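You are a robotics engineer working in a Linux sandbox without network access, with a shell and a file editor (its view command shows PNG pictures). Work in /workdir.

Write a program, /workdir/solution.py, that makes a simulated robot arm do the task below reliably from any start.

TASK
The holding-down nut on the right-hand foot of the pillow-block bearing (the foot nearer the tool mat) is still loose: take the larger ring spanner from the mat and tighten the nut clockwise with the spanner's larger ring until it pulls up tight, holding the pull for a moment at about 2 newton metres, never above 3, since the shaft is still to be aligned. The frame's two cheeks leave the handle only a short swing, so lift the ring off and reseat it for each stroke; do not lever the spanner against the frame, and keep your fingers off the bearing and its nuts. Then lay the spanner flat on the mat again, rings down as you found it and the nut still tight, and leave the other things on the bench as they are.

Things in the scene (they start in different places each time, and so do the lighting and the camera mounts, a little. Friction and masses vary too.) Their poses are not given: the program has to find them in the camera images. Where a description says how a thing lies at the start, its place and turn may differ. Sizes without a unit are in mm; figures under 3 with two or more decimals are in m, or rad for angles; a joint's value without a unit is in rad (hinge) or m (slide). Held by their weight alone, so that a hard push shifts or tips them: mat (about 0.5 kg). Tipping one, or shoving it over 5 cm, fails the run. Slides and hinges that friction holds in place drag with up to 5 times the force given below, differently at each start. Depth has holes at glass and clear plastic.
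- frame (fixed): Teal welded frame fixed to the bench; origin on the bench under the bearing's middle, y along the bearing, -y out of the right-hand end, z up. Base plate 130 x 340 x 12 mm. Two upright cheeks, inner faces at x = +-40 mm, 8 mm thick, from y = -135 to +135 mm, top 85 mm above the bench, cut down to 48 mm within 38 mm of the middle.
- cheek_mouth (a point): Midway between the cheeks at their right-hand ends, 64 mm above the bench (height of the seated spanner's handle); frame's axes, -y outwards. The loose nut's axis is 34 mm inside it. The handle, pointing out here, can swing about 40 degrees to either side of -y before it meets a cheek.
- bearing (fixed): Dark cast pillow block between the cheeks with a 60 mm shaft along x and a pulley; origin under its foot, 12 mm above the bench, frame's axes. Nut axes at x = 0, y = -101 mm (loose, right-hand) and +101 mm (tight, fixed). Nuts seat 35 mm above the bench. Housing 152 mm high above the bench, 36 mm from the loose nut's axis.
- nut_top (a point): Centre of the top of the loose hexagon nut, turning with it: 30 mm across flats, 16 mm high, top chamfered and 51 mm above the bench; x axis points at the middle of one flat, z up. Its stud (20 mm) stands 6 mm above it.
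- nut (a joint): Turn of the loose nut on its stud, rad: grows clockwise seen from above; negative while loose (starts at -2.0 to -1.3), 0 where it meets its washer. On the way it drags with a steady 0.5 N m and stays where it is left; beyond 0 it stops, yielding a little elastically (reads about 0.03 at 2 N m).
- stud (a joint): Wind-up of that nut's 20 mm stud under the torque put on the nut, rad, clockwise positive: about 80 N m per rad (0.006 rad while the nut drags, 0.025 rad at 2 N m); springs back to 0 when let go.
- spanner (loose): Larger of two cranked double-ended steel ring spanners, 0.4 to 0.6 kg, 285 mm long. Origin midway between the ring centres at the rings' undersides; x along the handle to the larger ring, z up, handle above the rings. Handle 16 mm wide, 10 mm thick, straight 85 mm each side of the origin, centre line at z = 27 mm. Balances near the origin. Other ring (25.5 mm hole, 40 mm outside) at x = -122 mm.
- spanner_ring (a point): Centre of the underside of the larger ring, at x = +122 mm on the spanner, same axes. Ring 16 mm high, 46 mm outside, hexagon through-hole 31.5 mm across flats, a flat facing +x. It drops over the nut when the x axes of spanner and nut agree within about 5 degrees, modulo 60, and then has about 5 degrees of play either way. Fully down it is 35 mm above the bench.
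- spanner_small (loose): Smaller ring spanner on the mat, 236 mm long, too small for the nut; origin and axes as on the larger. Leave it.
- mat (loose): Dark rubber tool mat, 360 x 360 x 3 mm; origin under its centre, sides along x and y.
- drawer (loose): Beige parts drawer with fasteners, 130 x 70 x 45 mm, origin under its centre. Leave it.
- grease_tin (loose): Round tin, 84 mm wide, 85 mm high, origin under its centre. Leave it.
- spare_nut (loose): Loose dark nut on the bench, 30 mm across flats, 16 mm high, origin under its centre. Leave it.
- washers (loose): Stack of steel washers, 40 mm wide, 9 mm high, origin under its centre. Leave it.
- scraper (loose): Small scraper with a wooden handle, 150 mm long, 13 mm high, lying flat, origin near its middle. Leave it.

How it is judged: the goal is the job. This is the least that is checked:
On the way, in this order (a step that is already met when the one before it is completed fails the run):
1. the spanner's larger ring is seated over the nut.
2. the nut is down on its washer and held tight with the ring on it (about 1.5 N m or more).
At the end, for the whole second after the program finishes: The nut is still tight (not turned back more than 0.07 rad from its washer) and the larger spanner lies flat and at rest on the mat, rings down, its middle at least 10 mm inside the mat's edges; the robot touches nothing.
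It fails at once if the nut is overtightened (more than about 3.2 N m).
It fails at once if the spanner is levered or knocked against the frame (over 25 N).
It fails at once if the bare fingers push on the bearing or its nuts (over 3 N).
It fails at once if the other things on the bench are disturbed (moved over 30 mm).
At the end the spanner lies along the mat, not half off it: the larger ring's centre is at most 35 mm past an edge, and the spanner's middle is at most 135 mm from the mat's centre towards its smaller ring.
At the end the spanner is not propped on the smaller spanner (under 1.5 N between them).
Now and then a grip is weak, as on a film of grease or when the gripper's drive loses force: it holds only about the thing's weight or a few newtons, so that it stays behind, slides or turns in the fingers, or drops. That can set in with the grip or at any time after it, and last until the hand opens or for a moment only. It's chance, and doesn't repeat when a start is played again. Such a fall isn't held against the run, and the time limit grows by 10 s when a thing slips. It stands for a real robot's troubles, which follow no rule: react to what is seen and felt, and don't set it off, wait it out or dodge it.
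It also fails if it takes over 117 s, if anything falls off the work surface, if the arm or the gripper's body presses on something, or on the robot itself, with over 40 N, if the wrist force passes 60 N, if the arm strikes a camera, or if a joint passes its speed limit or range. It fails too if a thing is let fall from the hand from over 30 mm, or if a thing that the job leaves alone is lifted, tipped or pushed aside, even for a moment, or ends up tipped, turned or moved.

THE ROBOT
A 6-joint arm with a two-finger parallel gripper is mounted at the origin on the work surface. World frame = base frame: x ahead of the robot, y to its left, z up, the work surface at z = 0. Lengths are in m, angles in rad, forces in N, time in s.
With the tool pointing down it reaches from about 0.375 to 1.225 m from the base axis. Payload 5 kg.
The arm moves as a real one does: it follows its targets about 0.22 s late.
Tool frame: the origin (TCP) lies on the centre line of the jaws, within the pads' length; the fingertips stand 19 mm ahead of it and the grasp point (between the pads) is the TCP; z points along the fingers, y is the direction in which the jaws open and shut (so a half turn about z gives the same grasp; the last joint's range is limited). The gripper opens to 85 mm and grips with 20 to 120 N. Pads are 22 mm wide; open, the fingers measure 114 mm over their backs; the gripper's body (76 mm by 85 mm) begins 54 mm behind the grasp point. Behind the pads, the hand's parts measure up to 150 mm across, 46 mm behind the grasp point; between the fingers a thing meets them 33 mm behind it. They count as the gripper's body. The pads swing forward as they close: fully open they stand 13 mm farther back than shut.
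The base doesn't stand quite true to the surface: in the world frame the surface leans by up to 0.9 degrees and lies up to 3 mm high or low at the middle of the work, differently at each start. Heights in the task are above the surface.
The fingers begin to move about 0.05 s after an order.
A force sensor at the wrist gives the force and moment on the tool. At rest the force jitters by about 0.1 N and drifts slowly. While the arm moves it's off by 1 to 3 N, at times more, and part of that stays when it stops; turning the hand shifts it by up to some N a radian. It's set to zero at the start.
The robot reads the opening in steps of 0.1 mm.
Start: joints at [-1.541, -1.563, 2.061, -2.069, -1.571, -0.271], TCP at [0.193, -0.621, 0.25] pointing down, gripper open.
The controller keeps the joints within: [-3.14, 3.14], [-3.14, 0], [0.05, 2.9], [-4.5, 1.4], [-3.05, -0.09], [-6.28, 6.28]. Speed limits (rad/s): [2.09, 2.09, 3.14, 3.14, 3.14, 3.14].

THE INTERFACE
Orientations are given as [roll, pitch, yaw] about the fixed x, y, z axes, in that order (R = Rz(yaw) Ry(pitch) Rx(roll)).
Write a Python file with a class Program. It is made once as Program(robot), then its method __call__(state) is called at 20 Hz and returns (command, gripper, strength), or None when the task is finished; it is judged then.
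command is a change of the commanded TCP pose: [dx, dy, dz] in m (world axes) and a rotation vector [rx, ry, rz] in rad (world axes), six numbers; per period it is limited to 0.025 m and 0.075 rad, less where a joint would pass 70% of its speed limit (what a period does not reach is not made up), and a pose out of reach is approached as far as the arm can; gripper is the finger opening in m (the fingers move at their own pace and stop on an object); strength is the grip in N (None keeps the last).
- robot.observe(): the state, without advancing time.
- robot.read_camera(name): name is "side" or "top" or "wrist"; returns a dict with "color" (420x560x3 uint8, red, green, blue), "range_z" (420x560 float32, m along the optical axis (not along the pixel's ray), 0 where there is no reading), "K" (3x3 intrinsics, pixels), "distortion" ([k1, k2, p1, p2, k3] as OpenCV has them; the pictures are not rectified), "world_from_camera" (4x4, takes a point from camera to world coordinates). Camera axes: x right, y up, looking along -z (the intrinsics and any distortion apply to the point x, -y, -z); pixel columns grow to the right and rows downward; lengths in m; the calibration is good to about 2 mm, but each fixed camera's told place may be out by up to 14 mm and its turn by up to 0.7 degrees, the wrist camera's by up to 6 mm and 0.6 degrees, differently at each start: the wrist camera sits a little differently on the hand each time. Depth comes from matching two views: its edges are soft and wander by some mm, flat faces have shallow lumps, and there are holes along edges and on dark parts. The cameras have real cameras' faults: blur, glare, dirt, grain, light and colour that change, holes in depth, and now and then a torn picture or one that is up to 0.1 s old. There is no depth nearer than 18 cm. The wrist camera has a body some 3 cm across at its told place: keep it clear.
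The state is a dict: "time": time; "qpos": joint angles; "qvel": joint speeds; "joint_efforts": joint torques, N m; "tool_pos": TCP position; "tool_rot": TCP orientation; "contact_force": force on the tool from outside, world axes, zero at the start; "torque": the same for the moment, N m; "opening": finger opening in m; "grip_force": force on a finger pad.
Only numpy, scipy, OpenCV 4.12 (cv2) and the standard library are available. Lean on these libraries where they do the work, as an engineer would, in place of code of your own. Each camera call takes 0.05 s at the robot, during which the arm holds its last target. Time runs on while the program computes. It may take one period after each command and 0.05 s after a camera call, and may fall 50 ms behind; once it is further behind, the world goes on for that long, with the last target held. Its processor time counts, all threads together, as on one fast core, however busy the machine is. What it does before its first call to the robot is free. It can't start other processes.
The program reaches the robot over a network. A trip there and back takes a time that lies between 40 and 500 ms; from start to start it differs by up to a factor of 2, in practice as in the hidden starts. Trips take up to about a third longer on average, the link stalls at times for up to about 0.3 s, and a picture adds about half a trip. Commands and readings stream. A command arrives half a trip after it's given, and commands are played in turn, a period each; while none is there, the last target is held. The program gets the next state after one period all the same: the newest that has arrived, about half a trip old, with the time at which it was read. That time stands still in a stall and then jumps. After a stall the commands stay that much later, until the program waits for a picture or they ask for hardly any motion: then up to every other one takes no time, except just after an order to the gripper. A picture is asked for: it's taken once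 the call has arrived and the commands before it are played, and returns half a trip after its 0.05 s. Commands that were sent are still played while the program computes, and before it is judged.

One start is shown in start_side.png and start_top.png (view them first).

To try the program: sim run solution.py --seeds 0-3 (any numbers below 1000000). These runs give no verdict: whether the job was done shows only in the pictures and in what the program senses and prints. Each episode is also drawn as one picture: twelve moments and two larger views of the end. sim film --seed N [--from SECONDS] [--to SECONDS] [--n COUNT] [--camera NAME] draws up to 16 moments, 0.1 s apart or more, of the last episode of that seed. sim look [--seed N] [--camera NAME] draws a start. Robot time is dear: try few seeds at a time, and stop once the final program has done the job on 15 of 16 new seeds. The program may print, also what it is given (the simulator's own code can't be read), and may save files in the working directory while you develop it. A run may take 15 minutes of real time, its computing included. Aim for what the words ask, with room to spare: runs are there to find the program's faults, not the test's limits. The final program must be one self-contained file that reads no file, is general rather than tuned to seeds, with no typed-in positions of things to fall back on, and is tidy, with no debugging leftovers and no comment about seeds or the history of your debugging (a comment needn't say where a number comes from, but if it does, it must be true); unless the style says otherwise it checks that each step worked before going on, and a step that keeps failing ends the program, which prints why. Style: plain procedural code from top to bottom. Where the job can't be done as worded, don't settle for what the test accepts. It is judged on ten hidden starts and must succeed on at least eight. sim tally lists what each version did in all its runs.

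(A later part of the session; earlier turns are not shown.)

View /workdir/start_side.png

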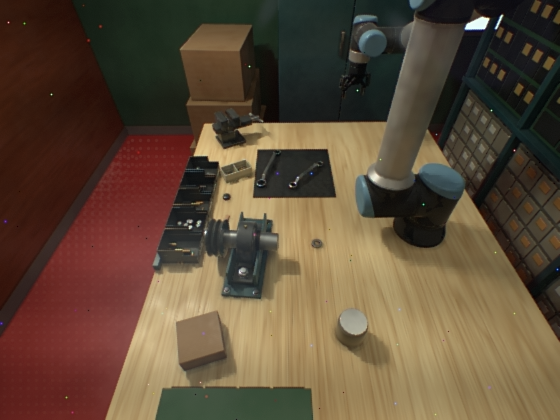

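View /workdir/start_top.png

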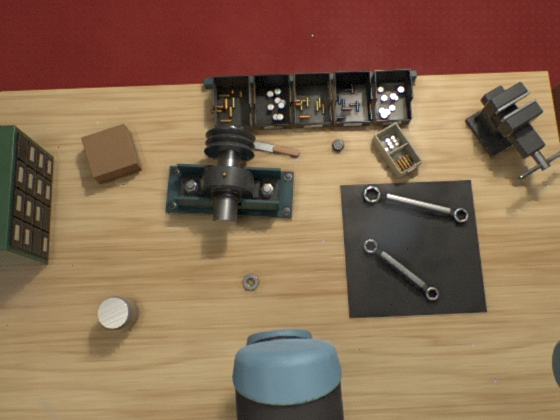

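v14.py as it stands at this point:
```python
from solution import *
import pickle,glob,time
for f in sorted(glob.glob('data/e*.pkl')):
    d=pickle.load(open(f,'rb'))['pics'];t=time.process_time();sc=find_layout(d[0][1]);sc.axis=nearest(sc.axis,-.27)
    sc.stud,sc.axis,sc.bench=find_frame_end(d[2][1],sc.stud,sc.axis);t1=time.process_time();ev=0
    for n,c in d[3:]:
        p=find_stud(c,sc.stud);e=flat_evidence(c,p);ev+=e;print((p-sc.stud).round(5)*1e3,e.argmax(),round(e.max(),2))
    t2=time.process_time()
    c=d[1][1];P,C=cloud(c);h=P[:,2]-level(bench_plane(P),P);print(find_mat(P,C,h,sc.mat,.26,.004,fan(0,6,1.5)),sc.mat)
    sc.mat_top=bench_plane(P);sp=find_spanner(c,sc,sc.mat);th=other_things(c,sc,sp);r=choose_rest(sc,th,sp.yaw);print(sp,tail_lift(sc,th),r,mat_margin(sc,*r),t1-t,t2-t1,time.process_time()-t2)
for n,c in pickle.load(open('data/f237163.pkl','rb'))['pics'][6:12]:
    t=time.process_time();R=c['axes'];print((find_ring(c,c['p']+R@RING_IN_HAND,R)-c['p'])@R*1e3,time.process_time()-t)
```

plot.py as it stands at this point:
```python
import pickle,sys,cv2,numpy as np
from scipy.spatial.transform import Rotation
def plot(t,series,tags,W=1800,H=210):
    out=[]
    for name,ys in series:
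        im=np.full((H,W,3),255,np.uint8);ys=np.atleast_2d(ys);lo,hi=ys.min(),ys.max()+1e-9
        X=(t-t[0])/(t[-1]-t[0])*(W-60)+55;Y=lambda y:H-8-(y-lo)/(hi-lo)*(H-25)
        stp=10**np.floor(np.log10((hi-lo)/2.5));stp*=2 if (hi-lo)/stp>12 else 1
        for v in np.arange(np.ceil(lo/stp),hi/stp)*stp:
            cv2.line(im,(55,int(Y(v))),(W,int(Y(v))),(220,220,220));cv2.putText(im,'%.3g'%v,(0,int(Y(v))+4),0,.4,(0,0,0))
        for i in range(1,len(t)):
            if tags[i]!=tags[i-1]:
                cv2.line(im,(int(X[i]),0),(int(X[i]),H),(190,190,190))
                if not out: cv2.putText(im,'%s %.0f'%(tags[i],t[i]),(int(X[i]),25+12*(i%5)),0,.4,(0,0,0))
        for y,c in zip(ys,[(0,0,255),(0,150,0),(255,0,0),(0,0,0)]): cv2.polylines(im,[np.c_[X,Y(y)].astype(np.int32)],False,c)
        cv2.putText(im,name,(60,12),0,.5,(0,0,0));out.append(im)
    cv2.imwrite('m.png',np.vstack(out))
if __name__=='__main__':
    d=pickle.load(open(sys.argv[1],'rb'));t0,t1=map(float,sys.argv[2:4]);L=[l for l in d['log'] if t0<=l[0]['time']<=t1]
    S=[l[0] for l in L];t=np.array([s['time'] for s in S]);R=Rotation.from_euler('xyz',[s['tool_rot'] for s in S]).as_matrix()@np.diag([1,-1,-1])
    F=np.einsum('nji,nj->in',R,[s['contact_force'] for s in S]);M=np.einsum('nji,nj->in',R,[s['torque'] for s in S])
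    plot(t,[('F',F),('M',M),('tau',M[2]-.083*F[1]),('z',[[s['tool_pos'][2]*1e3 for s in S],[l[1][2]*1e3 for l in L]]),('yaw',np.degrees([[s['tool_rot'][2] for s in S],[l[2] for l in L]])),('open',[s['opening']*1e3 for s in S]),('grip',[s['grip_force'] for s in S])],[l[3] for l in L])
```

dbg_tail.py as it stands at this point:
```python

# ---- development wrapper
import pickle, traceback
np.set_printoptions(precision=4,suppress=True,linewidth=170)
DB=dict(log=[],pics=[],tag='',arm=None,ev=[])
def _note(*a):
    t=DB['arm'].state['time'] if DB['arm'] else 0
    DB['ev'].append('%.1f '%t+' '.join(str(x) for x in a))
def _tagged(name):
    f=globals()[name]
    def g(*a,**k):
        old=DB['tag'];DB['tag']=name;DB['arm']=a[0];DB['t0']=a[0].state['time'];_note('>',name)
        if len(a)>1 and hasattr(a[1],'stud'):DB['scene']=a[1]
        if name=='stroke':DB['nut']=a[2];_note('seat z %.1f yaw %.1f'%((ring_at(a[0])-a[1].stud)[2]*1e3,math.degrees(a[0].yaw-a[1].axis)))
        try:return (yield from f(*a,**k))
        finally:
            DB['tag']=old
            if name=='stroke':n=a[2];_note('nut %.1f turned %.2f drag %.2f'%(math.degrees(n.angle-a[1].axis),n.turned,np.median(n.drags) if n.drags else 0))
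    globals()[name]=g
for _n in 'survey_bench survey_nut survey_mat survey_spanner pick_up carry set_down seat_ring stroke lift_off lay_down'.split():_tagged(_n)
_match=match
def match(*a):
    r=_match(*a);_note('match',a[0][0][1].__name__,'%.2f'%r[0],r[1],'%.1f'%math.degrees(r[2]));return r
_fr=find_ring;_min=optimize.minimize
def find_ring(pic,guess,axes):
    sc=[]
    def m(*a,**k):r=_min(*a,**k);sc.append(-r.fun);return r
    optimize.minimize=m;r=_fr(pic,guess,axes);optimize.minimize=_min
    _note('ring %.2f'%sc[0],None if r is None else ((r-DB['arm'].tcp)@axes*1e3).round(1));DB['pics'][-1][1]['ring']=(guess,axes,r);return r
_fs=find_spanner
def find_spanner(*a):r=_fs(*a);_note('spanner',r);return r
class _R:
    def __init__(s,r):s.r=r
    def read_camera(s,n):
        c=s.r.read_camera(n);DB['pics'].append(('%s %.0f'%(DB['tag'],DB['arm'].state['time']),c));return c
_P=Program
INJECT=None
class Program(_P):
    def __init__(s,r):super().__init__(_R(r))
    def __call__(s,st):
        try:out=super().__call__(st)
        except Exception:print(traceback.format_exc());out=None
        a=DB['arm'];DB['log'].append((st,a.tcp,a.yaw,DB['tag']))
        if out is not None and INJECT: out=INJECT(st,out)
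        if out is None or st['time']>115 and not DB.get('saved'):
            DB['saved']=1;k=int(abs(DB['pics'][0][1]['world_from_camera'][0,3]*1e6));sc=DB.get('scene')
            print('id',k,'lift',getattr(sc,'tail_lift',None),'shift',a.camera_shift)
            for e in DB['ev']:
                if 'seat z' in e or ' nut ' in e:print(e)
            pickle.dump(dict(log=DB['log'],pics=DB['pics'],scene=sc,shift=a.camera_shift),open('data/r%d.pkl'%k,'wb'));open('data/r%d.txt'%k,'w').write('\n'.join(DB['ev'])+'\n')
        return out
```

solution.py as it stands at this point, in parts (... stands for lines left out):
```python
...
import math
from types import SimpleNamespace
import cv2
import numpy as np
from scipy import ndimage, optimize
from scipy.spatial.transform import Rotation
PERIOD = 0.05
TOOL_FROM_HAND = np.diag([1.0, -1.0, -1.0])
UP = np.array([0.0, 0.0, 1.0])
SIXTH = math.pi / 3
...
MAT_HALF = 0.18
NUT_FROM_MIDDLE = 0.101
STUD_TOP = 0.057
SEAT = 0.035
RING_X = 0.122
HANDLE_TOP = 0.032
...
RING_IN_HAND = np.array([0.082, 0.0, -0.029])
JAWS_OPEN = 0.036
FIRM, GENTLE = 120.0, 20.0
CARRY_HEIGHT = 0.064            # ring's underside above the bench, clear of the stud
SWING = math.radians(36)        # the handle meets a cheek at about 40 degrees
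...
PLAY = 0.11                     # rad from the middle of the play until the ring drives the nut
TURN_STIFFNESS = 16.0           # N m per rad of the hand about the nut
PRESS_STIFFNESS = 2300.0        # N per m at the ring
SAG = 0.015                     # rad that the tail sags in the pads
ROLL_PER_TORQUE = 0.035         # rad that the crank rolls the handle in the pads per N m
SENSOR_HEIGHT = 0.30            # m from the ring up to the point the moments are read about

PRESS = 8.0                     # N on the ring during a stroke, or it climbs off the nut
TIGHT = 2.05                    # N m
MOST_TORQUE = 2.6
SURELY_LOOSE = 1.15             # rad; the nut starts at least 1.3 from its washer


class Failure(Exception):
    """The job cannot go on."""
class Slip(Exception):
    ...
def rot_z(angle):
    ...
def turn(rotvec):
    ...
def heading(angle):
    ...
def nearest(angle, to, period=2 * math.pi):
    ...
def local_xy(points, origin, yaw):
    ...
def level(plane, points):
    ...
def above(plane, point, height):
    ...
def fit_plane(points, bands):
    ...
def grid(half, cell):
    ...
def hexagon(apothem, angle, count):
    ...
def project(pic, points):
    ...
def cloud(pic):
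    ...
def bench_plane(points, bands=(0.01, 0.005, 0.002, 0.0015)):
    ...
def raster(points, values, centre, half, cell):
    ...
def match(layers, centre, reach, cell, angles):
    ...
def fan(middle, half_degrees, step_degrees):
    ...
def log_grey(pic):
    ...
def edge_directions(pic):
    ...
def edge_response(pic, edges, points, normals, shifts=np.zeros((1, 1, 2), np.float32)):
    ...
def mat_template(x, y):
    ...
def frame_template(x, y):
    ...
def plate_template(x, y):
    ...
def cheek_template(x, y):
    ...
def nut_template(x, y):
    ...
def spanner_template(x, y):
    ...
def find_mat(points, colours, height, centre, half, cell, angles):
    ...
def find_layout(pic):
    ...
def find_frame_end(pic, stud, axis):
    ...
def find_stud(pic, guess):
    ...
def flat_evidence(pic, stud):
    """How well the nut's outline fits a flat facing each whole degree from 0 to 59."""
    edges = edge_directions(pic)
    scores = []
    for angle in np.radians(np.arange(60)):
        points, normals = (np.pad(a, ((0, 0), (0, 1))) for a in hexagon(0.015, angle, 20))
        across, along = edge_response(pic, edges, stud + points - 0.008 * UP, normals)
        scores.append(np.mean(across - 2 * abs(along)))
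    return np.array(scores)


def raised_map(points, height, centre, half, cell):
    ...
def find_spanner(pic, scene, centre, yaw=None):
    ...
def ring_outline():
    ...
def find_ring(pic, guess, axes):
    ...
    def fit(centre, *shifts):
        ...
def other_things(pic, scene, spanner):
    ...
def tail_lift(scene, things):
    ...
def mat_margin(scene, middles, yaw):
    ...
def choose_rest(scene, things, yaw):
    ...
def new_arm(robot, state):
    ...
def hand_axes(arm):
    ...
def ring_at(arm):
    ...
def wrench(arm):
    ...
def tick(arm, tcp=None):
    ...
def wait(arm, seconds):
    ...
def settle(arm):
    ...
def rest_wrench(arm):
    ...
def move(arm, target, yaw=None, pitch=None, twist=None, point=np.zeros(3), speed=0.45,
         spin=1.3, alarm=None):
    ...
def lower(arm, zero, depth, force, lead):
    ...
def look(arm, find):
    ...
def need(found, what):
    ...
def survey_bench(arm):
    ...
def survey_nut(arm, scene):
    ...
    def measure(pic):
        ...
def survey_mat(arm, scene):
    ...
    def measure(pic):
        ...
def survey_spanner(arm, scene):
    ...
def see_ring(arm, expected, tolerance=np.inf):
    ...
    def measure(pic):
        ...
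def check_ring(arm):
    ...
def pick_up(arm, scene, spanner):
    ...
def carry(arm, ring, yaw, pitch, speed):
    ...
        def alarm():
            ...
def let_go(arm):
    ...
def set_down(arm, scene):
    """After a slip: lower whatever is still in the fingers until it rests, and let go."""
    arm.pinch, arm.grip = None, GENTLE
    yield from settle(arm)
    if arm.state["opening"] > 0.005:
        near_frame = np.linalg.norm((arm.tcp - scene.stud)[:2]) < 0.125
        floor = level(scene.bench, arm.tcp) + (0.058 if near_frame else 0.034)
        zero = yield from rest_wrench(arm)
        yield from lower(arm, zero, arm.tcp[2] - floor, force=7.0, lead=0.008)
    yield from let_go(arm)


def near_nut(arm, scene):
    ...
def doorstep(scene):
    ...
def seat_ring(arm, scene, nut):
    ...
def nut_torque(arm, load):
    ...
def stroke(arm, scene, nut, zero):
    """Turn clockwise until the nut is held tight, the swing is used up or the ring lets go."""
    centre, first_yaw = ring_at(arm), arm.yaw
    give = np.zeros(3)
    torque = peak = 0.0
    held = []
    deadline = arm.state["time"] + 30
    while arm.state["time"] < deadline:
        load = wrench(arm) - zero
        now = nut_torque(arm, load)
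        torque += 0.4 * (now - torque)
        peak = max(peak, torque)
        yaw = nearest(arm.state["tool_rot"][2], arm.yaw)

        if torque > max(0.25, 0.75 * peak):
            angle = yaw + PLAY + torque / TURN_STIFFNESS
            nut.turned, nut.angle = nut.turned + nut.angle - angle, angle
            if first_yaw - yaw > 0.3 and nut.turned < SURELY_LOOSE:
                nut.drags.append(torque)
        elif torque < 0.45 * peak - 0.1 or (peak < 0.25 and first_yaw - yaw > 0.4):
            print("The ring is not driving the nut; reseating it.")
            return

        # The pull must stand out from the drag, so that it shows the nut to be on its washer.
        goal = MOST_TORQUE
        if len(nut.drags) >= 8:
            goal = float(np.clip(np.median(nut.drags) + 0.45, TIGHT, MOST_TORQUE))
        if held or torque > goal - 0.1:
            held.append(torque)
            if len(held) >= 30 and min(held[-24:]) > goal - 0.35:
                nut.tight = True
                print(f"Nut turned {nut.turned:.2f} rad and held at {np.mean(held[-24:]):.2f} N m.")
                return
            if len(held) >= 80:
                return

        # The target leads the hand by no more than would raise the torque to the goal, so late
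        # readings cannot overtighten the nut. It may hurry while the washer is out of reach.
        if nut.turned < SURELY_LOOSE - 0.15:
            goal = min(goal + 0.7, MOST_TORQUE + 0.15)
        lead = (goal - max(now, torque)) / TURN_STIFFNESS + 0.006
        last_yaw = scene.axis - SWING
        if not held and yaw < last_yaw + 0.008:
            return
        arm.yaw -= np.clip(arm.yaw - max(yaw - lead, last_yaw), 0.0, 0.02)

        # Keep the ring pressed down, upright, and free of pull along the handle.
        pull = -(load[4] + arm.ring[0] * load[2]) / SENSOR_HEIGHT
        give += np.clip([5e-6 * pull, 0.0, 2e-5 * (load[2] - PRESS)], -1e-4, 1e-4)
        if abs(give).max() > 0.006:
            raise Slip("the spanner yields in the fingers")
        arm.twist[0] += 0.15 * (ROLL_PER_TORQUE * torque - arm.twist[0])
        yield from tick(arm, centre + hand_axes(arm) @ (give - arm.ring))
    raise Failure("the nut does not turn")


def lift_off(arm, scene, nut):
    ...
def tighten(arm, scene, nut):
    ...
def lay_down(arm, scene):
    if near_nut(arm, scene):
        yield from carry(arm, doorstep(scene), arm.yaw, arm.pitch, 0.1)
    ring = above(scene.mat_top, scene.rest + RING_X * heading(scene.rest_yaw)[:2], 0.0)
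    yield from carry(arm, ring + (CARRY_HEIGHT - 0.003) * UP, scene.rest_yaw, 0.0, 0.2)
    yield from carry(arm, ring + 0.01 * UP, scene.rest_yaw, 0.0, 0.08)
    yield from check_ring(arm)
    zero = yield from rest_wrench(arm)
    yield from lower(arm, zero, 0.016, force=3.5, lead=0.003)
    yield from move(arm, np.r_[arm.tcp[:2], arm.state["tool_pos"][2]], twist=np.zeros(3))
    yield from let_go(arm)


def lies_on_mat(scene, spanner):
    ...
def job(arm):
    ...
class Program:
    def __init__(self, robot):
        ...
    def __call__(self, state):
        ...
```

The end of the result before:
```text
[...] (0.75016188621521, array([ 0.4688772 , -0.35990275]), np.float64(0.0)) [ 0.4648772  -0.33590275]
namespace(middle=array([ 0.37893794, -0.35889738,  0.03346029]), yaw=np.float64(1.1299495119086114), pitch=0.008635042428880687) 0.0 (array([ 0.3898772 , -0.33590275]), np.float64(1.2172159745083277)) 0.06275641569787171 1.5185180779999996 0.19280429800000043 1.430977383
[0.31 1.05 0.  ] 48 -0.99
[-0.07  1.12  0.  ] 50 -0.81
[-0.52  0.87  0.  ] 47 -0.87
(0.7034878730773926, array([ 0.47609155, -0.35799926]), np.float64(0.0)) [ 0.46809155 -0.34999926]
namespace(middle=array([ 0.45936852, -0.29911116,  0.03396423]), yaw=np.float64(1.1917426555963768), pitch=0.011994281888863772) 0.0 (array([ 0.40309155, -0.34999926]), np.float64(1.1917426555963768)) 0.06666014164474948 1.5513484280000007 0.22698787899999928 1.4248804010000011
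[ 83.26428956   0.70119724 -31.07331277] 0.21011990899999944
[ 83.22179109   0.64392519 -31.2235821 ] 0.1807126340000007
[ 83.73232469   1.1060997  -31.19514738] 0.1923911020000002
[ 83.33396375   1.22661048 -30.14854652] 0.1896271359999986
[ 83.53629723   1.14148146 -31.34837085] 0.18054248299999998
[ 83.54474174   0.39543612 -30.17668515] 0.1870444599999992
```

```bash
cd /workdir; sed -i 's/np.mean(across - 2 \* abs(along))/np.mean(-across - 2 * abs(along))/' solution.py; python3 v14.py | head -3; cat solution.py dbg_tail.py > dbg.py; sim run dbg.py --seeds 2-3
```

```text
[-2.54  1.27  0.  ] 38 0.51
[-0.1   1.06  0.  ] 37 0.5
[2.46 2.59 0.  ] 37 0.42
seed 2: ran (59.92 s, 0.96 s of it while the program computed)
  peaks (forces smoothed over 0.04 s; joint_speed as a share of its limit): {'wrist_N': 37.35, 'joint_speed': 0.45}
  printed:
    Nut turned 1.48 rad and held at 1.93 N m.
    The nut is tight and the spanner is back on the mat.
    id 237163 lift 0.0 shift [0.0046 0.0014 0.    ]
    26.5 seat z -20.7 yaw 17.5
    30.5 nut -25.3 turned 0.75 drag 1.12
    39.5 seat z -20.6 yaw 34.7
    46.4 nut -7.3 turned 1.48 drag 1.11
seed 3: ran (60.27 s, 0.95 s of it while the program computed)
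  peaks (forces smoothed over 0.04 s; joint_speed as a share of its limit): {'wrist_N': 39.68, 'joint_speed': 0.38}
  printed:
    Nut turned 1.38 rad and held at 2.25 N m.
    The nut is tight and the spanner is back on the mat.
    id 247916 lift 0.0 shift [-0.      0.0003  0.    ]
    27.5 seat z -20.7 yaw 13.5
    31.0 nut -25.4 turned 0.68 drag 1.12
    39.7 seat z -20.6 yaw 34.6
    46.4 nut -5.3 turned 1.38 drag 1.11
seed 2 drawn, picture: /workdir/pics/film_39_2.png
seed 3 drawn, picture: /workdir/pics/film_39_3.png
2 run
```

```bash
cd /workdir; sed -i 's/M\[2\]-.083\*F\[1\]/[M[2]-.083*F[1],M[2]-.083*M[0]\/.3]/' plot.py; python3 plot.py data/r247916.pkl 12 120; cat data/r247916.txt
```

View /workdir/m.png

View /workdir/pics/film_39_3.png

```text
0.0 > survey_bench
0.0 match mat_template 0.88 [ 0.4696 -0.3637] 0.0
0.0 match frame_template 0.78 [0.6136 0.2043] -90.0
0.4 > survey_nut
4.2 match plate_template 0.88 [0.6181 0.1138] 91.5
10.1 > survey_mat
12.2 match mat_template 0.78 [ 0.4736 -0.3597] 0.0
12.2 match spanner_template 0.63 [ 0.4976 -0.4107] 69.0
12.2 match spanner_template 0.65 [ 0.4976 -0.4092] 69.0
12.2 spanner namespace(middle=array([ 0.4944, -0.408 ,  0.0325]), yaw=np.float64(1.1851038916502583), pitch=-0.010348129466741542)
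12.9 > pick_up
14.6 ring 0.83 [ 83.6  -0.1 -70.5]
16.6 ring 0.77 [ 81.9   0.8 -29.8]
18.9 ring 0.71 [ 82.3   1.1 -31.8]
19.2 > seat_ring
19.2 > carry
21.8 > carry
23.4 ring 0.78 [ 81.6   1.3 -30. ]
27.5 > stroke
27.5 seat z -20.7 yaw 13.5
31.0 nut -25.4 turned 0.68 drag 1.12
31.0 > lift_off
33.0 ring 0.81 [ 81.8   1.1 -31.1]
33.3 > seat_ring
33.3 > carry
35.7 ring 0.76 [ 81.9   1.2 -29.8]
39.7 > stroke
39.7 seat z -20.6 yaw 34.6
46.4 nut -5.3 turned 1.38 drag 1.11
46.4 > lift_off
48.6 ring 0.81 [ 81.8   1.2 -30.2]
49.0 > lay_down
49.0 > carry
50.2 > carry
52.3 > carry
53.7 ring 0.79 [ 82.1   1.1 -30.7]
56.4 > survey_spanner
58.3 match spanner_template 0.70 [ 0.5396 -0.36  ] 67.9
58.3 match spanner_template 0.71 [ 0.5396 -0.3615] 68.9
58.3 spanner namespace(middle=array([ 0.539 , -0.3612,  0.0337]), yaw=np.float64(1.192562787459119), pitch=-0.007914301368567434)
```

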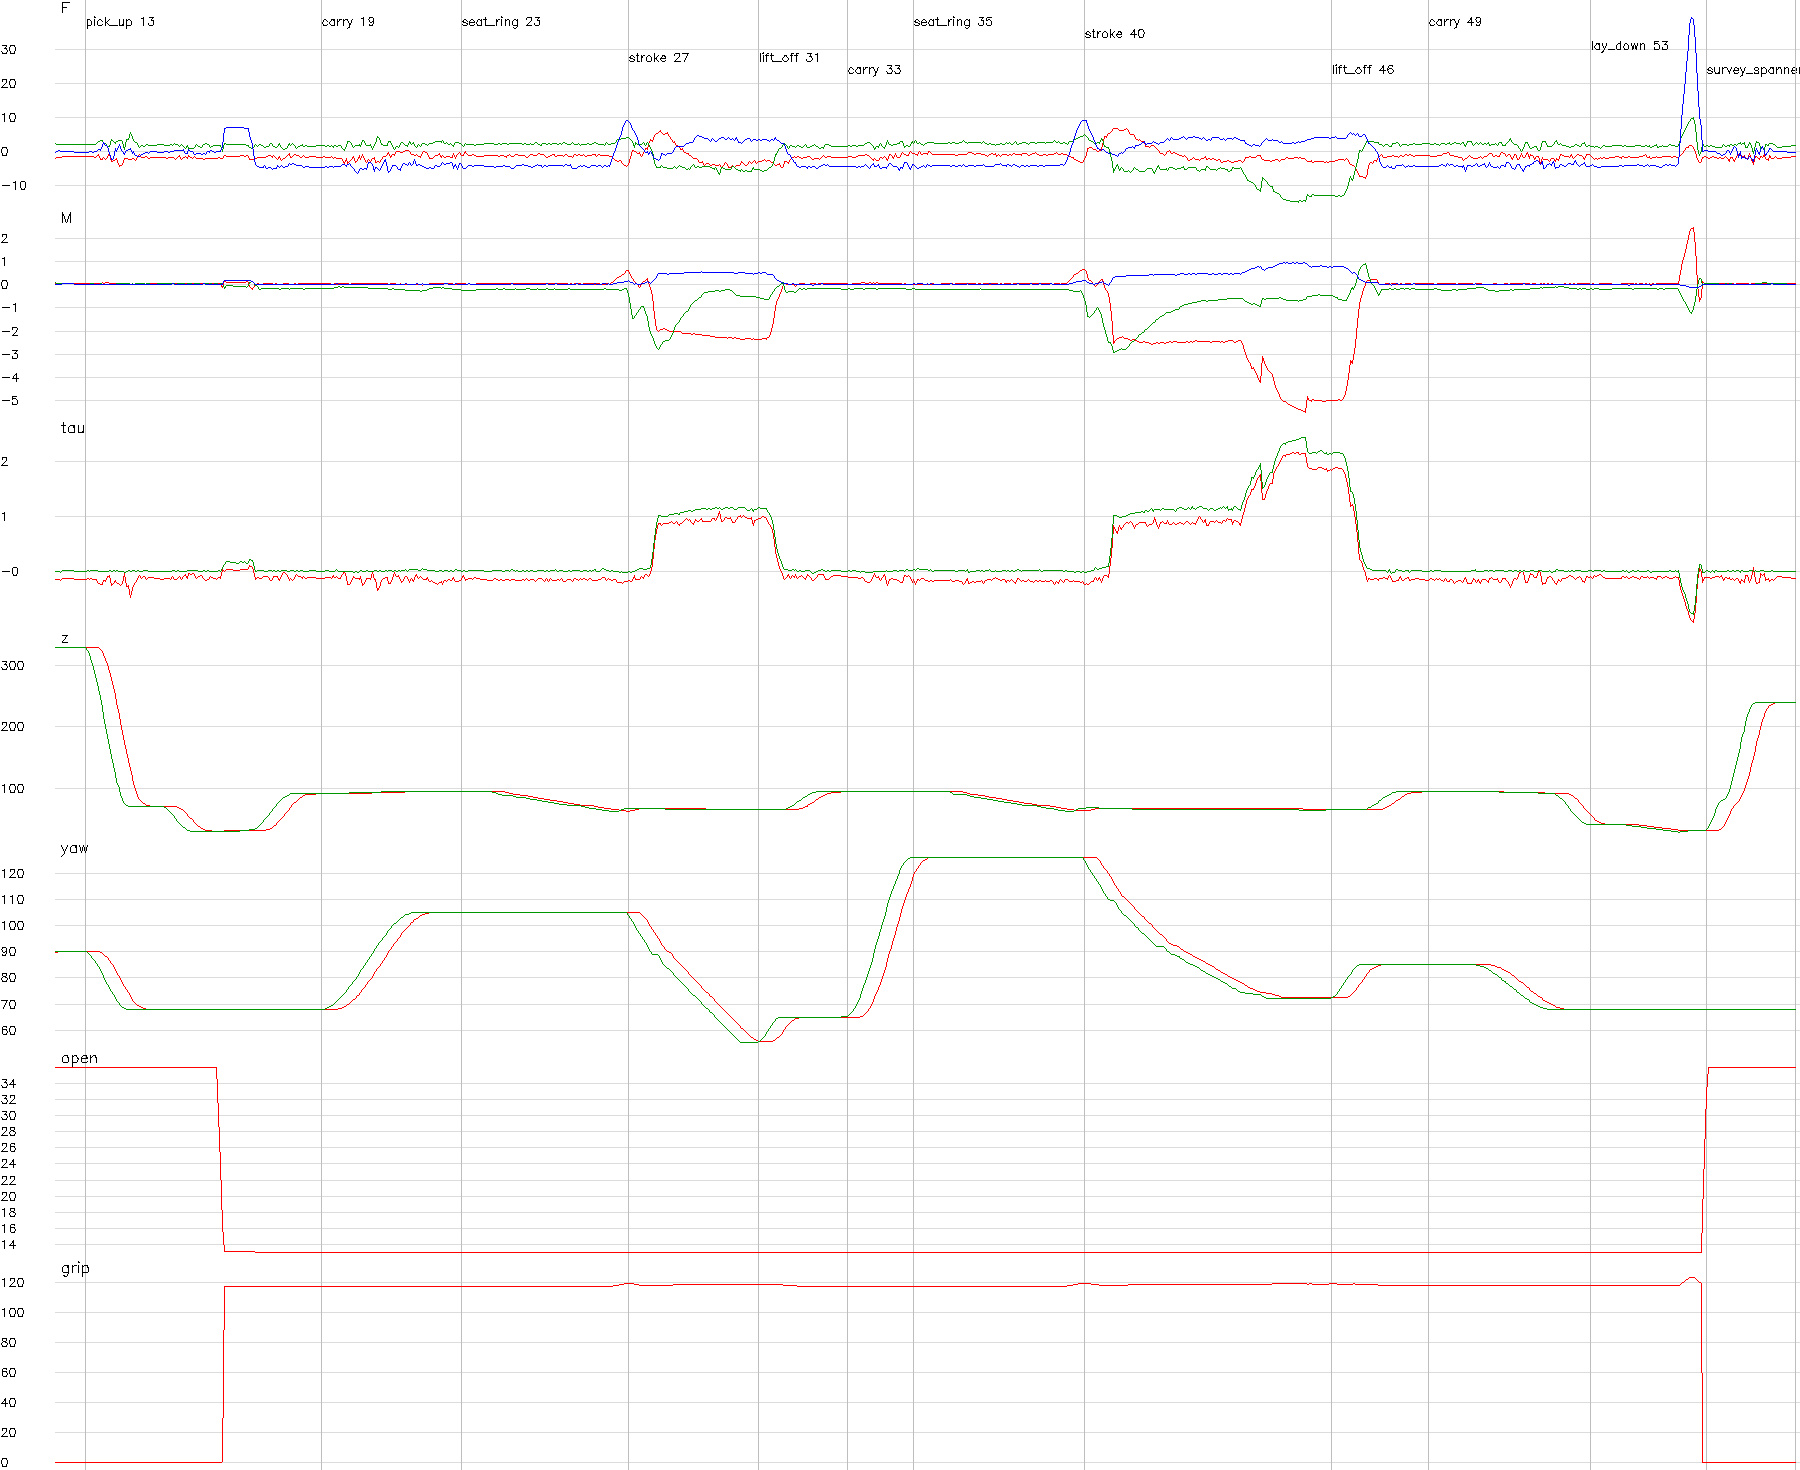

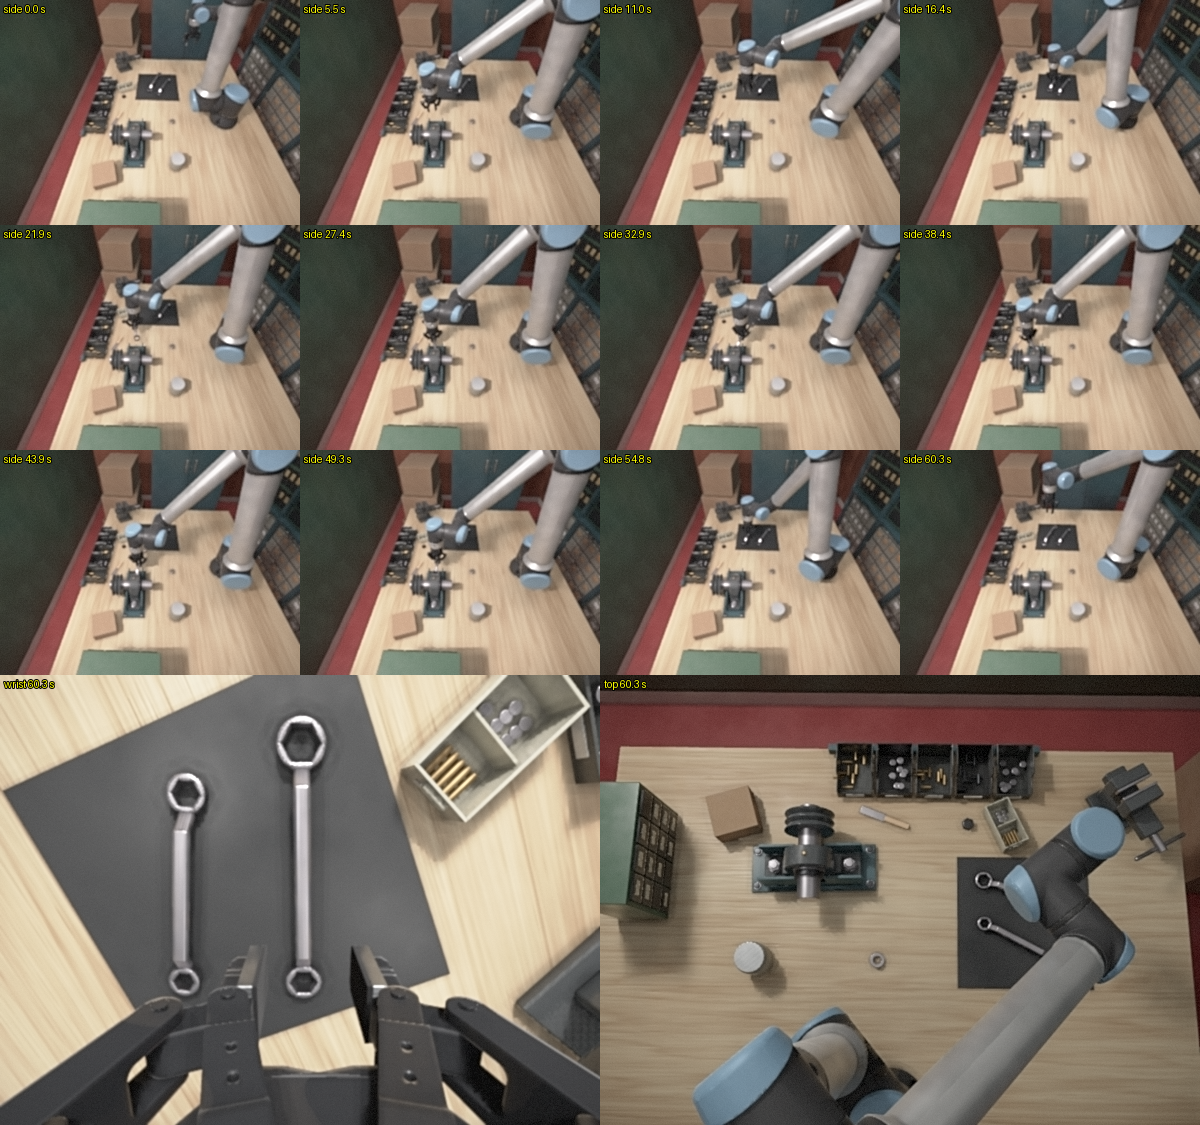

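```bash
cd /workdir; python3 - <<'E'
s=open('solution.py').read()
s=s.replace('''    yield from carry(arm, ring + 0.01 * UP, scene.rest_yaw, 0.0, 0.08)''','''    yield from carry(arm, ring + 0.006 * UP, scene.rest_yaw, 0.0, 0.07)''')
s=s.replace("lower(arm, zero, 0.016, force=3.5, lead=0.003)","lower(arm, zero, 0.012, force=3.0, lead=0.0008)")
s=s.replace('''        yield from lower(arm, zero, arm.tcp[2] - floor, force=7.0, lead=0.008)
''','''        for height, lead in ((floor + 0.02, 0.008), (floor, 0.003)):
            if (yield from lower(arm, zero, arm.tcp[2] - height, 6.0, lead)) > 6.0:
                break
''')
s=s.replace("TIGHT = 2.05 ","TIGHT = 2.0  ")
s=s.replace("/ TURN_STIFFNESS + 0.006","/ TURN_STIFFNESS + (0.0 if held else 0.006)")
open('solution.py','w').write(s)
s=open('dbg_tail.py').read()
s=s.replace("np.median(n.drags) if n.drags else 0))","np.median(n.drags) if n.drags else 0),'z %.1f'%((ring_at(a[0])-a[1].stud)[2]*1e3),'peak %.2f'%max([nut_torque(a[0],w-a[3]) for t,w in DB['w'] if t>=DB['t0']]+[0]))")
s=s.replace("DB=dict(","DB=dict(w=[],").replace("a=DB['arm'];DB['log']","a=DB['arm'];DB['w'].append((st['time'],wrench(a)));DB['log']")
open('dbg_tail.py','w').write(s)
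E
cat solution.py dbg_tail.py > dbg.py; sim run dbg.py --seeds 4-9
```

```text
seed 4: ran (72.86 s, 0.94 s of it while the program computed)
  peaks (forces smoothed over 0.04 s; joint_speed as a share of its limit): {'wrist_N': 16.87, 'joint_speed': 0.44}
  printed:
    Nut turned 1.60 rad and held at 2.09 N m.
    The nut is tight and the spanner is back on the mat.
    id 266497 lift 0.0 shift [-0.0008 -0.0003  0.    ]
    30.9 seat z -20.4 yaw 27.5
    36.5 nut -25.7 turned 0.93 drag 1.05 z -21.6 peak 1.10
    47.0 seat z -20.6 yaw 34.3
    55.5 nut -4.0 turned 1.60 drag 1.05 z -22.3 peak 2.14
seed 5: ran (70.28 s, 0.79 s of it while the program computed)
  peaks (forces smoothed over 0.04 s; joint_speed as a share of its limit): {'wrist_N': 14.11, 'joint_speed': 0.42}
  printed:
    Nut turned 1.71 rad and held at 2.32 N m.
    The nut is tight and the spanner is back on the mat.
    id 244340 lift 0.0 shift [-0.004   0.0021  0.    ]
    29.0 seat z -21.4 yaw 34.5
    35.0 nut -25.0 turned 1.04 drag 1.20 z -22.7 peak 1.24
    44.7 seat z -21.6 yaw 35.0
    54.2 nut -3.6 turned 1.71 drag 1.20 z -23.4 peak 2.37
seed 6: ran (67.27 s, 0.98 s of it while the program computed)
  peaks (forces smoothed over 0.04 s; joint_speed as a share of its limit): {'wrist_N': 13.77, 'joint_speed': 0.42}
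  printed:
    Nut turned 1.39 rad and held at 2.09 N m.
    The nut is tight and the spanner is back on the mat.
    id 246841 lift 0.0 shift [0.0003 0.0017 0.    ]
    29.7 seat z -22.0 yaw 16.0
    33.8 nut -25.2 turned 0.72 drag 1.16 z -23.2 peak 1.23
    43.4 seat z -21.7 yaw 34.8
    51.1 nut -3.5 turned 1.39 drag 1.13 z -23.9 peak 2.14
seed 7: ran (74.71 s, 0.89 s of it while the program computed)
  peaks (forces smoothed over 0.04 s; joint_speed as a share of its limit): {'wrist_N': 17.5, 'joint_speed': 0.42}
  printed:
    Nut turned 1.89 rad and held at 1.85 N m.
    The nut is tight and the spanner is back on the mat.
    id 209165 lift 0.0 shift [ 0.0004 -0.0019  0.    ]
    27.3 seat z -21.2 yaw -17.5
    28.7 nut -25.6 turned 0.14 drag 1.01 z -22.1 peak 1.03
    37.5 seat z -21.3 yaw 34.4
    42.9 nut -25.4 turned 1.19 drag 1.13 z -22.5 peak 1.18
    51.8 seat z -21.2 yaw 34.6
    59.4 nut -5.8 turned 1.89 drag 1.13 z -22.9 peak 2.05
seed 8: ran (65.89 s, 0.88 s of it while the program computed)
  peaks (forces smoothed over 0.04 s; joint_speed as a share of its limit): {'wrist_N': 14.16, 'joint_speed': 0.38}
  printed:
    Nut turned 1.80 rad and held at 1.84 N m.
    The nut is tight and the spanner is back on the mat.
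    id 247241 lift 0.0 shift [ 0.0019 -0.0013  0.    ]
    28.7 seat z -19.4 yaw 36.0
    33.8 nut -25.8 turned 1.10 drag 1.05 z -20.4 peak 1.10
    42.6 seat z -19.3 yaw 34.2
    50.0 nut -6.3 turned 1.80 drag 1.05 z -21.3 peak 2.12
seed 9: ran (69.07 s, 0.83 s of it while the program computed)
  peaks (forces smoothed over 0.04 s; joint_speed as a share of its limit): {'wrist_N': 14.82, 'joint_speed': 0.41}
  printed:
    Nut turned 1.45 rad and held at 2.02 N m.
    The nut is tight and the spanner is back on the mat.
    id 273871 lift 0.0 shift [0.     0.0026 0.    ]
    30.0 seat z -19.9 yaw 19.0
    34.6 nut -25.1 turned 0.77 drag 1.14 z -21.3 peak 1.17
    44.1 seat z -20.2 yaw 34.9
    51.8 nut -4.4 turned 1.45 drag 1.12 z -22.2 peak 2.16
seed 4 drawn, picture: /workdir/pics/film_45_4.png
seed 5 drawn, picture: /workdir/pics/film_45_5.png
seed 6 drawn, picture: /workdir/pics/film_45_6.png
seed 7 drawn, picture: /workdir/pics/film_45_7.png
seed 8 drawn, picture: /workdir/pics/film_45_8.png
seed 9 drawn, picture: /workdir/pics/film_45_9.png
6 run
```

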